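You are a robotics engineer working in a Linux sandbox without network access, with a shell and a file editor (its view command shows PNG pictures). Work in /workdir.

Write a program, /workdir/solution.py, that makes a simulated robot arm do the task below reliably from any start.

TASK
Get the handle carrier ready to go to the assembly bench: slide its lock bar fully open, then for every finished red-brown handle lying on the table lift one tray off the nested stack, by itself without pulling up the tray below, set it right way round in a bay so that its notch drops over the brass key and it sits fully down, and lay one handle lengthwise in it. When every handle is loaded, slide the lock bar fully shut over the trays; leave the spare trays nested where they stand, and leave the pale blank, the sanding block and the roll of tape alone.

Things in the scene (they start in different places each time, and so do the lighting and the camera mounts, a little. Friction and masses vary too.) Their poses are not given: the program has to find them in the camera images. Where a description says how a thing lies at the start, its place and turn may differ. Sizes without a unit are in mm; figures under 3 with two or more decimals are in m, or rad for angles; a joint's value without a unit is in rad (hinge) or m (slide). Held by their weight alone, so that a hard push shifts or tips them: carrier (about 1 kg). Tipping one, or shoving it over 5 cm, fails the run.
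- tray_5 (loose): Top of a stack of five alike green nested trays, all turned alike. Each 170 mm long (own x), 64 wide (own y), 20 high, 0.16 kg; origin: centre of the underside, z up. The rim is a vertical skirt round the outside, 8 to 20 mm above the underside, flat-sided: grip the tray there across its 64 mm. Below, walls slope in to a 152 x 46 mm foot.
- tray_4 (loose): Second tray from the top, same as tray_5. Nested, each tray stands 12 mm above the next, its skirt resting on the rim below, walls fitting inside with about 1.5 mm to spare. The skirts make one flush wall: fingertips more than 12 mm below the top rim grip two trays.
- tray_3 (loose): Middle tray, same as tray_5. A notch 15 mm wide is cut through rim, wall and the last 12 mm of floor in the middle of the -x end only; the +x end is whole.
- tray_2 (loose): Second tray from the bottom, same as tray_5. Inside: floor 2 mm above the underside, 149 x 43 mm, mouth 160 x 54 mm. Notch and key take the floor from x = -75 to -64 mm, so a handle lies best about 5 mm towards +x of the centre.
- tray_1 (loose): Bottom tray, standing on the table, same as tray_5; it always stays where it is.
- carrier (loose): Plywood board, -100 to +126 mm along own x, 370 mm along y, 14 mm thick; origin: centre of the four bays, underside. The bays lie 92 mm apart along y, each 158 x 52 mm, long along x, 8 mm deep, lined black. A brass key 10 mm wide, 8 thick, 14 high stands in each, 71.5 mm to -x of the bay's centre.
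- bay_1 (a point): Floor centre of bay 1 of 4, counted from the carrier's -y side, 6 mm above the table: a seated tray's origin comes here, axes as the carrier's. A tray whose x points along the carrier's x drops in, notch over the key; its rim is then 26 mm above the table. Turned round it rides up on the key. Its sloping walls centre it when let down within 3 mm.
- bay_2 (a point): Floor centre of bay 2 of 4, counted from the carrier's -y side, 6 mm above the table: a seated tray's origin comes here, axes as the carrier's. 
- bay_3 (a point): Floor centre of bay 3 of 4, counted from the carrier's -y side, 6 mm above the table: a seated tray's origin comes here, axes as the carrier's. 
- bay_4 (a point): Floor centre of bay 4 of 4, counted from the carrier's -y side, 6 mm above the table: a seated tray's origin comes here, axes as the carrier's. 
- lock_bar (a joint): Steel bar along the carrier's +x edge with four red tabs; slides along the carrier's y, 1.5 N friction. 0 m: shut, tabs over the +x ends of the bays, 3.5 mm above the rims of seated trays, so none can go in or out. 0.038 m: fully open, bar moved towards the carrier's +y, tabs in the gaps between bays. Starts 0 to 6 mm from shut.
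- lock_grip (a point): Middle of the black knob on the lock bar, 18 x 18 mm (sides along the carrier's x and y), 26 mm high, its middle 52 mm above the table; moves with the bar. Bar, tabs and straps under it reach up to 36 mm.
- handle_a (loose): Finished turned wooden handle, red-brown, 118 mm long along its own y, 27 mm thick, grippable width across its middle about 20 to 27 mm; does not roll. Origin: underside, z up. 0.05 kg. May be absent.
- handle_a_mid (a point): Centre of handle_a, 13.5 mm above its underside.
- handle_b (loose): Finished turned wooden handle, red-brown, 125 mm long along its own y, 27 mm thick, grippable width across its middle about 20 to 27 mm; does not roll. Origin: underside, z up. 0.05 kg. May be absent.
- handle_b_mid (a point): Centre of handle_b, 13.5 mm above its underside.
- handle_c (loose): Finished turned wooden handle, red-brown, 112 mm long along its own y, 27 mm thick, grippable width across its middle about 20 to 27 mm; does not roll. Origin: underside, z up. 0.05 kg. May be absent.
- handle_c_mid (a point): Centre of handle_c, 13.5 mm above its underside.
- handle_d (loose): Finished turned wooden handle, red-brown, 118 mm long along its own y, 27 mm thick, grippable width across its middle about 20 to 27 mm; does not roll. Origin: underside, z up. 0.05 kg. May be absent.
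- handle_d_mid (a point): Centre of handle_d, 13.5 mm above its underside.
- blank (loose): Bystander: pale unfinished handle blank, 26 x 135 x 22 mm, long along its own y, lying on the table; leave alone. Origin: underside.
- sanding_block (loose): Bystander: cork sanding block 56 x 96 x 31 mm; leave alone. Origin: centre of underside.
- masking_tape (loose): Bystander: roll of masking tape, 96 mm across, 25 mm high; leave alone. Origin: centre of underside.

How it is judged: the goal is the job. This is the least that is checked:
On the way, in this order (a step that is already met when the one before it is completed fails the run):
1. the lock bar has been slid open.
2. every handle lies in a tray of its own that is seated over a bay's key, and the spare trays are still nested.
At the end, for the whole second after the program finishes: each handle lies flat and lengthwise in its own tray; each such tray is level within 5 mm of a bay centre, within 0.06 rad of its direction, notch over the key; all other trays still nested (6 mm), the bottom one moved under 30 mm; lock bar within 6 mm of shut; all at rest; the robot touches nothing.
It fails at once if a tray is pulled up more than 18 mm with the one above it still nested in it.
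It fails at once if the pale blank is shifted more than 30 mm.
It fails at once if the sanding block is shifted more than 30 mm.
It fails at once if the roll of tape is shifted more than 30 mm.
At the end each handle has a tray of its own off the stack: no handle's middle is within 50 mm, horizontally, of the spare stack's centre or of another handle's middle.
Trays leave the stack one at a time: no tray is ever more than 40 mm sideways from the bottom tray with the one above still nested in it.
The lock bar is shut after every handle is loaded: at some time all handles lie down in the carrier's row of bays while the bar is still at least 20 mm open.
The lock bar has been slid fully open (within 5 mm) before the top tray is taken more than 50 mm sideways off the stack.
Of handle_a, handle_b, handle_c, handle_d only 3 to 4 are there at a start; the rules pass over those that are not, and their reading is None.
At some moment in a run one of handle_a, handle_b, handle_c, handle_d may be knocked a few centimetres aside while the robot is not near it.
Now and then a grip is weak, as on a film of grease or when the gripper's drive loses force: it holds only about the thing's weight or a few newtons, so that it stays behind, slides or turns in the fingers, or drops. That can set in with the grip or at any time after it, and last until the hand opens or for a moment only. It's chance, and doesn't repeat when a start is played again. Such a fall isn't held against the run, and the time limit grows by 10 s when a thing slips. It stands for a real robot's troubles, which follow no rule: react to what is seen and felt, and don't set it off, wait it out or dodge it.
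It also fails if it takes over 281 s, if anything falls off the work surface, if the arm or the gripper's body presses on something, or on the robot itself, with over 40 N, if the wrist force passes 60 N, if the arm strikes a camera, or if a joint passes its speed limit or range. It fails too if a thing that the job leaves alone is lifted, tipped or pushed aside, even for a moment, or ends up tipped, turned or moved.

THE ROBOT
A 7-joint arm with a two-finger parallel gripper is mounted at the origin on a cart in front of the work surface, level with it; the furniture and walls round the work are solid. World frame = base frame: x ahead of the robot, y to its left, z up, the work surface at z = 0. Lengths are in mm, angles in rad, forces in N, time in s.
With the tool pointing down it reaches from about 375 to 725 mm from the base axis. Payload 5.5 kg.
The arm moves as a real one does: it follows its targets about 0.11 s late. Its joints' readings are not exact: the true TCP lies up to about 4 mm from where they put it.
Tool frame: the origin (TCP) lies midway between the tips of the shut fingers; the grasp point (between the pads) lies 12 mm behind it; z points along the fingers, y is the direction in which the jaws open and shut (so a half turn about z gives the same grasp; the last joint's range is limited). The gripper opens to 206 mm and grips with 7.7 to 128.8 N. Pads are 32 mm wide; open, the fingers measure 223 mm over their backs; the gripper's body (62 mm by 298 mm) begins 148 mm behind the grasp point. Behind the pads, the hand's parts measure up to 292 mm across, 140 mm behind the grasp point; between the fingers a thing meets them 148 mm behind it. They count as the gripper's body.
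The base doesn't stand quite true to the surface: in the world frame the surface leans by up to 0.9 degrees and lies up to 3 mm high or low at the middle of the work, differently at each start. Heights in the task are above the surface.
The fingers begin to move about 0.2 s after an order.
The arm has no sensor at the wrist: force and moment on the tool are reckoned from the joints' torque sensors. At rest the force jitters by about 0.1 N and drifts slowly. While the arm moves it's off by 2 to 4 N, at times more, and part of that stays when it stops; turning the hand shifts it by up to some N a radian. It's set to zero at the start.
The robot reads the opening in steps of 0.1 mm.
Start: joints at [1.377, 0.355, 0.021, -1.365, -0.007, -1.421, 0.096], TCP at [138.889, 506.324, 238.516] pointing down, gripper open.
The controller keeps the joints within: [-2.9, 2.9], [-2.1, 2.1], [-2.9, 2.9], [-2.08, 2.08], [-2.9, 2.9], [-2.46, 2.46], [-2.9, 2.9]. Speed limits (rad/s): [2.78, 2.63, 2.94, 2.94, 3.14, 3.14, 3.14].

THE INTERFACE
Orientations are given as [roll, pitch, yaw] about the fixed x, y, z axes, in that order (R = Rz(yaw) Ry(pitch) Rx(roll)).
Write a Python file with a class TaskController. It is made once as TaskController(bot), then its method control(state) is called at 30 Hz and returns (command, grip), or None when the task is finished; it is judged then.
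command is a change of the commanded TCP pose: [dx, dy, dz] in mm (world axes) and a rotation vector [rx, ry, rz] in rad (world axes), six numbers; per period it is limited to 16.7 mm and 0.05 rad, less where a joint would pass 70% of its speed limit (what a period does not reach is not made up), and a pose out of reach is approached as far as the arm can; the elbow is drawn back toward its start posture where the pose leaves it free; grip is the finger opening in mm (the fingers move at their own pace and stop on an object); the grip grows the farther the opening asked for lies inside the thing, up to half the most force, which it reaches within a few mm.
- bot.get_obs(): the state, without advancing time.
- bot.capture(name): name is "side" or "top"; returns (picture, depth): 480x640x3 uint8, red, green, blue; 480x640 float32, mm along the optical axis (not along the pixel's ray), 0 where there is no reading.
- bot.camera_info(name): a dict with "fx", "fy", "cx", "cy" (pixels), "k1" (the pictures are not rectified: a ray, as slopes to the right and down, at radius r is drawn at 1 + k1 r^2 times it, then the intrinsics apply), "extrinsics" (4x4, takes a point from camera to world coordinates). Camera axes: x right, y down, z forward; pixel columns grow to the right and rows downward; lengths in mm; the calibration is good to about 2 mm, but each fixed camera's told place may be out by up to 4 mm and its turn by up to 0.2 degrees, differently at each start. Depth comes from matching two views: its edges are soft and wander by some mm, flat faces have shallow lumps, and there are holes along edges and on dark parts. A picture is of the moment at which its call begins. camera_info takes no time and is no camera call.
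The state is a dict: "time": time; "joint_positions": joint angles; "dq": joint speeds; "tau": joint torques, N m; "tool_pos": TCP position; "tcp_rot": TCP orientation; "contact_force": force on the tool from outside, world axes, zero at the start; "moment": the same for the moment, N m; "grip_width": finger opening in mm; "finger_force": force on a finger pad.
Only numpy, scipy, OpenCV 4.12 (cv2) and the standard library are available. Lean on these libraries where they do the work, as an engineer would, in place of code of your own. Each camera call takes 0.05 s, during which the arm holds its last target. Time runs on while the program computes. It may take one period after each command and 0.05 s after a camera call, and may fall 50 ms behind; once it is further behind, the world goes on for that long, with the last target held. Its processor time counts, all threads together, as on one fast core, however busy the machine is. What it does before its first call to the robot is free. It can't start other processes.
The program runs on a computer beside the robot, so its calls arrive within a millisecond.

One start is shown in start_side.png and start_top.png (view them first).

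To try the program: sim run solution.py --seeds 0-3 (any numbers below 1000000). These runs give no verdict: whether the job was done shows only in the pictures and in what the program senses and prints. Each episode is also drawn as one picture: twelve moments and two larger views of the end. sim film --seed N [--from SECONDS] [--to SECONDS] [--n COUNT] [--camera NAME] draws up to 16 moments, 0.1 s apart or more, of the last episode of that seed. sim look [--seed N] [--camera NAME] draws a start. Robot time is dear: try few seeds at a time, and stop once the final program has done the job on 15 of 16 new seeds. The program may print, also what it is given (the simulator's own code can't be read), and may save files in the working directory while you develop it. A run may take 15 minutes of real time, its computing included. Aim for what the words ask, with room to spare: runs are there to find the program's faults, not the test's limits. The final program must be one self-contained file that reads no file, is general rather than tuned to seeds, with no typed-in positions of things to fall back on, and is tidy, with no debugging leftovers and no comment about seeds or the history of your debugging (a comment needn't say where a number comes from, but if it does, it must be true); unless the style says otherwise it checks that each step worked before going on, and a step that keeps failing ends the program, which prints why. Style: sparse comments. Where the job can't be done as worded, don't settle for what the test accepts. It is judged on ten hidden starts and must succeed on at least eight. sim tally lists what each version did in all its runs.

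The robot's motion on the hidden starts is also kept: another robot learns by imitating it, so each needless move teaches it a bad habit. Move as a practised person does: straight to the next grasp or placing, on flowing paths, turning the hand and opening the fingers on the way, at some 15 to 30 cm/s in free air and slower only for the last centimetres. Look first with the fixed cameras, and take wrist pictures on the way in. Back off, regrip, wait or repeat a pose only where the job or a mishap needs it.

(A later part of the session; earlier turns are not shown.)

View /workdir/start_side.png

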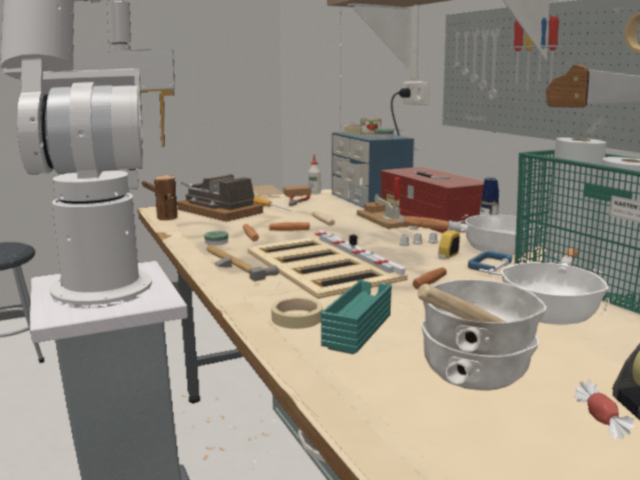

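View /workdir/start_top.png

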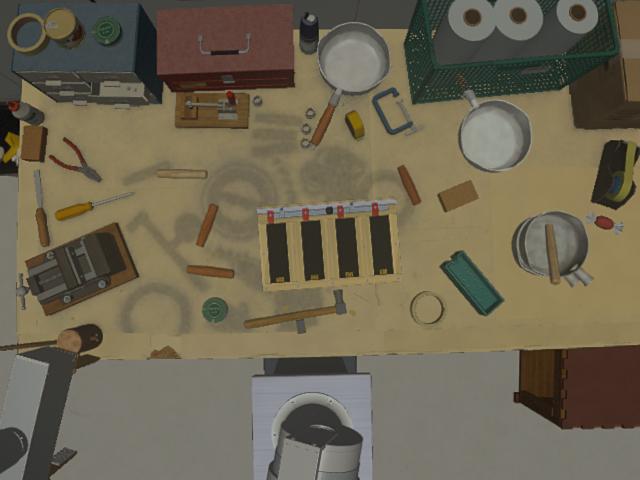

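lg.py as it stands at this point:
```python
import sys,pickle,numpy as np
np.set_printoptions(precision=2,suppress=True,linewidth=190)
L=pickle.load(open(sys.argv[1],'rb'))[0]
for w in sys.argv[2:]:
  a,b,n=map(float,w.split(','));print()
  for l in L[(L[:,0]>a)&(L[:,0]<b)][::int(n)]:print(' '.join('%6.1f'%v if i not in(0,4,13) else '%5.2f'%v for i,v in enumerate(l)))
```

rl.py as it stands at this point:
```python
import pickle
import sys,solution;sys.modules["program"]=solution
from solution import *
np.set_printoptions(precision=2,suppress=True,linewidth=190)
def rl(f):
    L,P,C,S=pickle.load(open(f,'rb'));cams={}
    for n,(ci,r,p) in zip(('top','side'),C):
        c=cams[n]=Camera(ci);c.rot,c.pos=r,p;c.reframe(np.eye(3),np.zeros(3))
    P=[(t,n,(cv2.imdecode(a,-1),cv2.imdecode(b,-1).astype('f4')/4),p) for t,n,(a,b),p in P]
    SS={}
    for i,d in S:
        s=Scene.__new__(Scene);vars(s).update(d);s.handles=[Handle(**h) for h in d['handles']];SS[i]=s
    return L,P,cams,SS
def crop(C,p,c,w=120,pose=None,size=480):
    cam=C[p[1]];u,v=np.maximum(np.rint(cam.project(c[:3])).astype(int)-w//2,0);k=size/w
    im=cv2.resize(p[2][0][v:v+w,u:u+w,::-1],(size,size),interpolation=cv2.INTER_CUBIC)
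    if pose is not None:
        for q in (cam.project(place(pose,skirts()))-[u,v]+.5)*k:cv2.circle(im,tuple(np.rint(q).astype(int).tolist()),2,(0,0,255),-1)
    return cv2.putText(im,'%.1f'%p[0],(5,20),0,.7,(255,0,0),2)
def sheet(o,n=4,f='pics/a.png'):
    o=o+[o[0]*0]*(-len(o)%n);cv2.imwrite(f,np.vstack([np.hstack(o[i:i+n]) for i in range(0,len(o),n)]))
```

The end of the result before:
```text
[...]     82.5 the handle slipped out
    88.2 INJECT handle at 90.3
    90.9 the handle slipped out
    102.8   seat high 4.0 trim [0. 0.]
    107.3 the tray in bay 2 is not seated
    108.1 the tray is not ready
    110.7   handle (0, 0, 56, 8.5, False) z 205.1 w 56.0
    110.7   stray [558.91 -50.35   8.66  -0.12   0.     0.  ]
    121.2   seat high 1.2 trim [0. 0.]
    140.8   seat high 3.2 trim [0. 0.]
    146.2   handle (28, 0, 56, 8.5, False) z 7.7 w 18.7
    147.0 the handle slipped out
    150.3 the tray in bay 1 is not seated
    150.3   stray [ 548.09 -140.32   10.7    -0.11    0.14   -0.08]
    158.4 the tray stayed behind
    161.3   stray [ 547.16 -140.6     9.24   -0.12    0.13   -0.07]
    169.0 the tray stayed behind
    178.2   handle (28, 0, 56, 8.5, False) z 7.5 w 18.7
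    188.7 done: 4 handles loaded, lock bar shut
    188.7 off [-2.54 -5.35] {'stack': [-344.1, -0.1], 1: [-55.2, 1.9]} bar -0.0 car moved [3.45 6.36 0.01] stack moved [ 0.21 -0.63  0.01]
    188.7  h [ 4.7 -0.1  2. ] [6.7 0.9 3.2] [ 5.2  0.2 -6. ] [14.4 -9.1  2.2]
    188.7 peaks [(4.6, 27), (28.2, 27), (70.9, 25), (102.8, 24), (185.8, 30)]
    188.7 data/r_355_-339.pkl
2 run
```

```bash
cd /workdir; python3 lg.py data/r_355_-339.pkl 74.4,75.3,2 146.1,146.9,2 157.2,158,2 140,141,3; python3 - <<'E'
from rl import *
L,P,C,S=rl('data/r_355_-339.pkl');o=[]
for i in S:
  if min(abs(P[i][0]-np.array([36.1,110.7,150.3,161.3])))<.15:o.append(crop(C,P[i],[560,-330 if P[i][0]<50 else -100,10],100))
sheet(o)
E
```

View /workdir/pics/a.png

```text
Traceback (most recent call last):
  File "/workdir/lg.py", line 3, in <module>
    L=pickle.load(open(sys.argv[1],'rb'))[0]
      ~~~~~~~~~~~^^^^^^^^^^^^^^^^^^^^^^^^
ModuleNotFoundError: No module named 'program'
```

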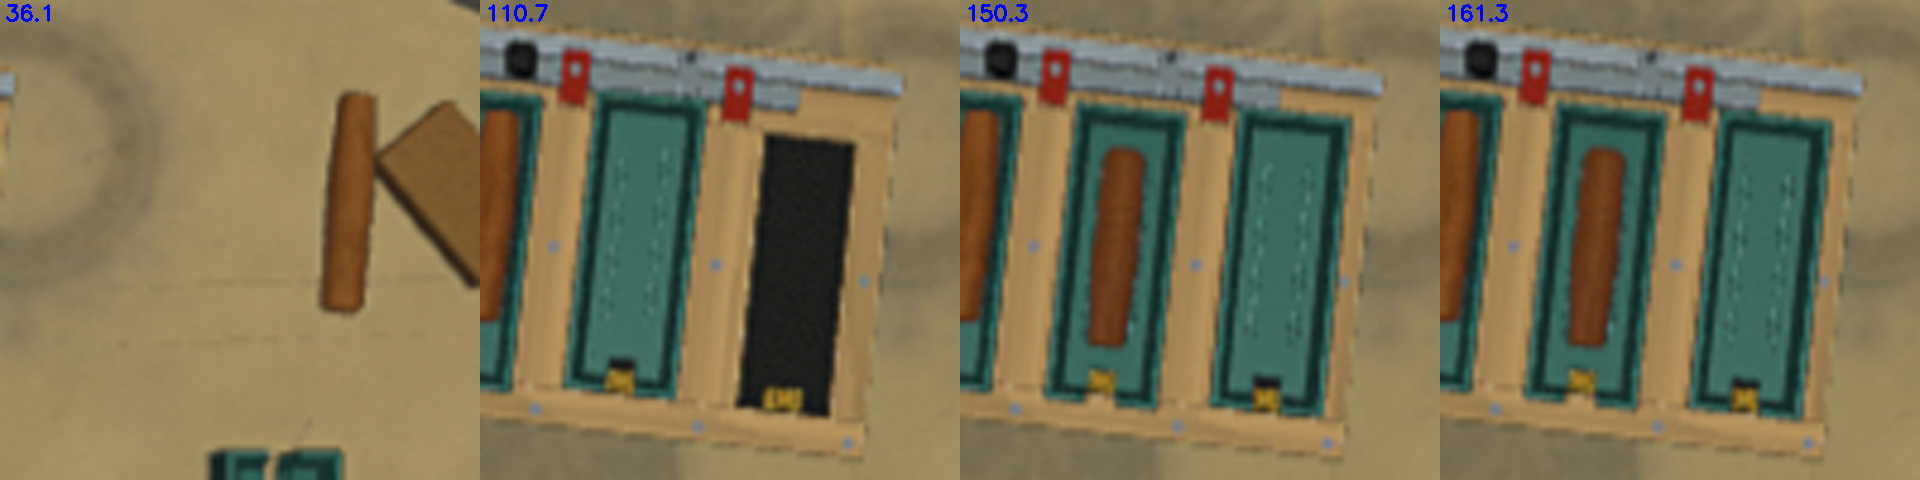

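```bash
cd /workdir; sed -i '2i import rl' lg.py; python3 lg.py data/r_355_-339.pkl 74.5,75.3,2 146.1,146.9,2 156.2,158,3
```

```text

74.52  560.9   35.3   80.0 -0.13   -0.9   -3.4   12.1    2.4   -0.3    0.4   58.0   63.6 64.37
74.58  561.3   35.8   73.3 -0.12   -1.1   -0.8   15.9    1.0   -0.5    0.2   58.0   63.6 64.37
74.65  561.3   35.8   66.3 -0.12    0.6    2.4   18.1    1.5    1.2    0.0   58.0   63.6 64.37
74.72  561.3   35.8   60.1 -0.12    3.4    3.5   17.8    3.4    1.9    0.7   58.0   63.6 64.37
74.78  561.3   35.8   55.1 -0.12    3.1    2.0   14.7    2.6    1.4    0.2   58.0   63.6 64.37
74.85  561.3   35.8   51.0 -0.12    1.0   -0.1   10.7    2.1    2.8   12.3   58.0   63.6 64.40
74.92  561.3   35.8   48.1 -0.12   -0.1   -1.4    7.6    0.7    2.9   10.4   58.0   63.6 64.42
74.98  561.3   35.8   45.8 -0.12   -0.3   -2.1    5.6   -1.3    2.9   10.0   58.0   63.6 64.43
75.05  561.3   35.8   43.8 -0.12   -0.3   -2.0    4.8   -1.8    1.6   10.1   63.6   63.6 64.44
75.17  561.3   35.8   49.2 -0.12   -0.1   -2.1   -3.6   -1.1    2.2   10.1   74.0   63.6 64.42
75.28  561.3   35.8   49.2 -0.12   -0.7   -1.9   -3.8    0.6    0.1    8.4   74.0   63.6 64.41

146.13  549.8 -394.3   11.0 -0.11   -0.1    0.7   -3.1    2.3   -0.1    1.4   10.0   28.2  0.00
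146.20  549.8 -394.3   12.0 -0.11   -0.1    0.7   -4.0    2.4   -0.3    2.4   10.0   18.7 64.40
146.27  549.8 -394.3   13.3 -0.11   -0.5    1.0   -5.4    2.8   -0.7    2.1   10.0   18.7 64.39
146.33  549.8 -394.3   15.6 -0.11   -1.5    1.7   -7.4    2.6   -0.6    0.3   10.0   18.7 64.39
146.40  549.8 -394.3   19.2 -0.11   -2.0    2.0   -9.6    2.7   -0.7   -1.0   10.0   18.9 15.40
146.47  549.8 -394.3   24.6 -0.11   -1.9    1.7  -12.1    2.2   -0.6   -1.5   10.0   18.9  2.16
146.53  549.8 -394.3   32.0 -0.11   -1.6    1.2  -14.8    2.8    0.6   -1.8   10.0   18.9  1.68
146.60  549.8 -394.3   41.1 -0.11   -1.5    0.7  -17.4    2.4    0.7   -1.7   10.0   18.9  1.64
146.67  549.8 -394.3   50.7 -0.11   -1.6    0.2  -18.7    2.7    1.4   -1.1   10.0   13.2  0.00
146.73  549.8 -394.3   58.5 -0.11   -1.7   -0.5  -16.6    1.4    1.0   -1.4   10.0   10.8  0.00
146.80  549.8 -394.3   64.1 -0.11   -0.6   -0.7  -11.9    1.4    1.0   -1.0   10.0   10.2  0.00
146.87  549.8 -394.3   67.6 -0.11    1.5   -0.2   -6.5    2.6   -0.1    0.5   10.0   10.1  0.00

156.23  544.4 -147.6   25.0 -0.11   -0.0    0.2    1.9    2.2    0.4    2.6   88.0   88.0  0.00
156.33  544.5 -147.5   24.4 -0.11    0.0    0.3    1.3    2.3    0.5    2.4   88.0   88.0  0.00
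156.43  544.5 -147.5   24.4 -0.11   -0.1    0.5    0.4    2.1   -0.2    2.1   63.4   88.0  0.00
156.53  544.5 -147.5   24.4 -0.11   -0.1    0.5    0.2    2.0   -0.4    2.3   63.4   88.0  0.00
156.63  544.5 -147.5   24.4 -0.11   -0.0    0.4    0.2    2.0   -0.2    2.3   63.4   88.0  0.00
156.73  544.5 -147.5   24.4 -0.11    0.1    0.4    0.2    1.8   -0.3    2.2   63.4   72.3  0.00
156.83  544.5 -147.5   24.4 -0.11    0.1    0.4    0.2    2.0   -0.2    2.3   63.4   64.4  0.00
156.93  544.5 -147.5   24.4 -0.11    0.1    0.3    0.1    2.2   -0.6    2.2   63.4   63.5  0.19
157.03  544.5 -147.5   24.4 -0.11   -0.1    0.4   -0.0    2.3   -0.6    2.5   63.4   63.3  0.22
157.13  544.5 -147.5   24.4 -0.11   -0.2    0.4   -0.1    2.3   -0.8    2.8   63.4   63.3  0.25
157.23  544.5 -147.5   24.4 -0.11   -0.2    0.4   -0.1    2.3   -0.9    2.8   63.4   63.3  0.28
157.33  544.5 -147.5   24.4 -0.11   -0.1    0.4   -0.1    2.0   -0.9    3.0   63.4   63.3  0.28
157.43  544.5 -147.5   24.4 -0.11   -0.1    0.4   -0.1    1.9   -0.9    2.8   63.4   63.3  0.29
157.53  544.4 -147.6   25.2 -0.11   -0.1    0.6   -1.0    2.3   -0.9    2.9   63.4   63.3  0.26
157.63  544.1 -148.1   28.9 -0.11    0.0    1.1   -4.7    2.3   -0.4    2.4   63.4   63.3  0.10
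157.73  543.8 -148.7   32.8 -0.11    0.4    1.2   -7.8    3.0   -0.3    1.0   63.4   63.3  0.00
157.83  543.6 -149.0   35.0 -0.11   -2.1    1.7   -6.3    2.0    0.4    0.4   63.4   63.3  0.00
157.93  543.5 -149.1   35.7 -0.11   -1.3    1.0   -2.3    1.9    0.3    0.5   63.4   63.3  0.00
```

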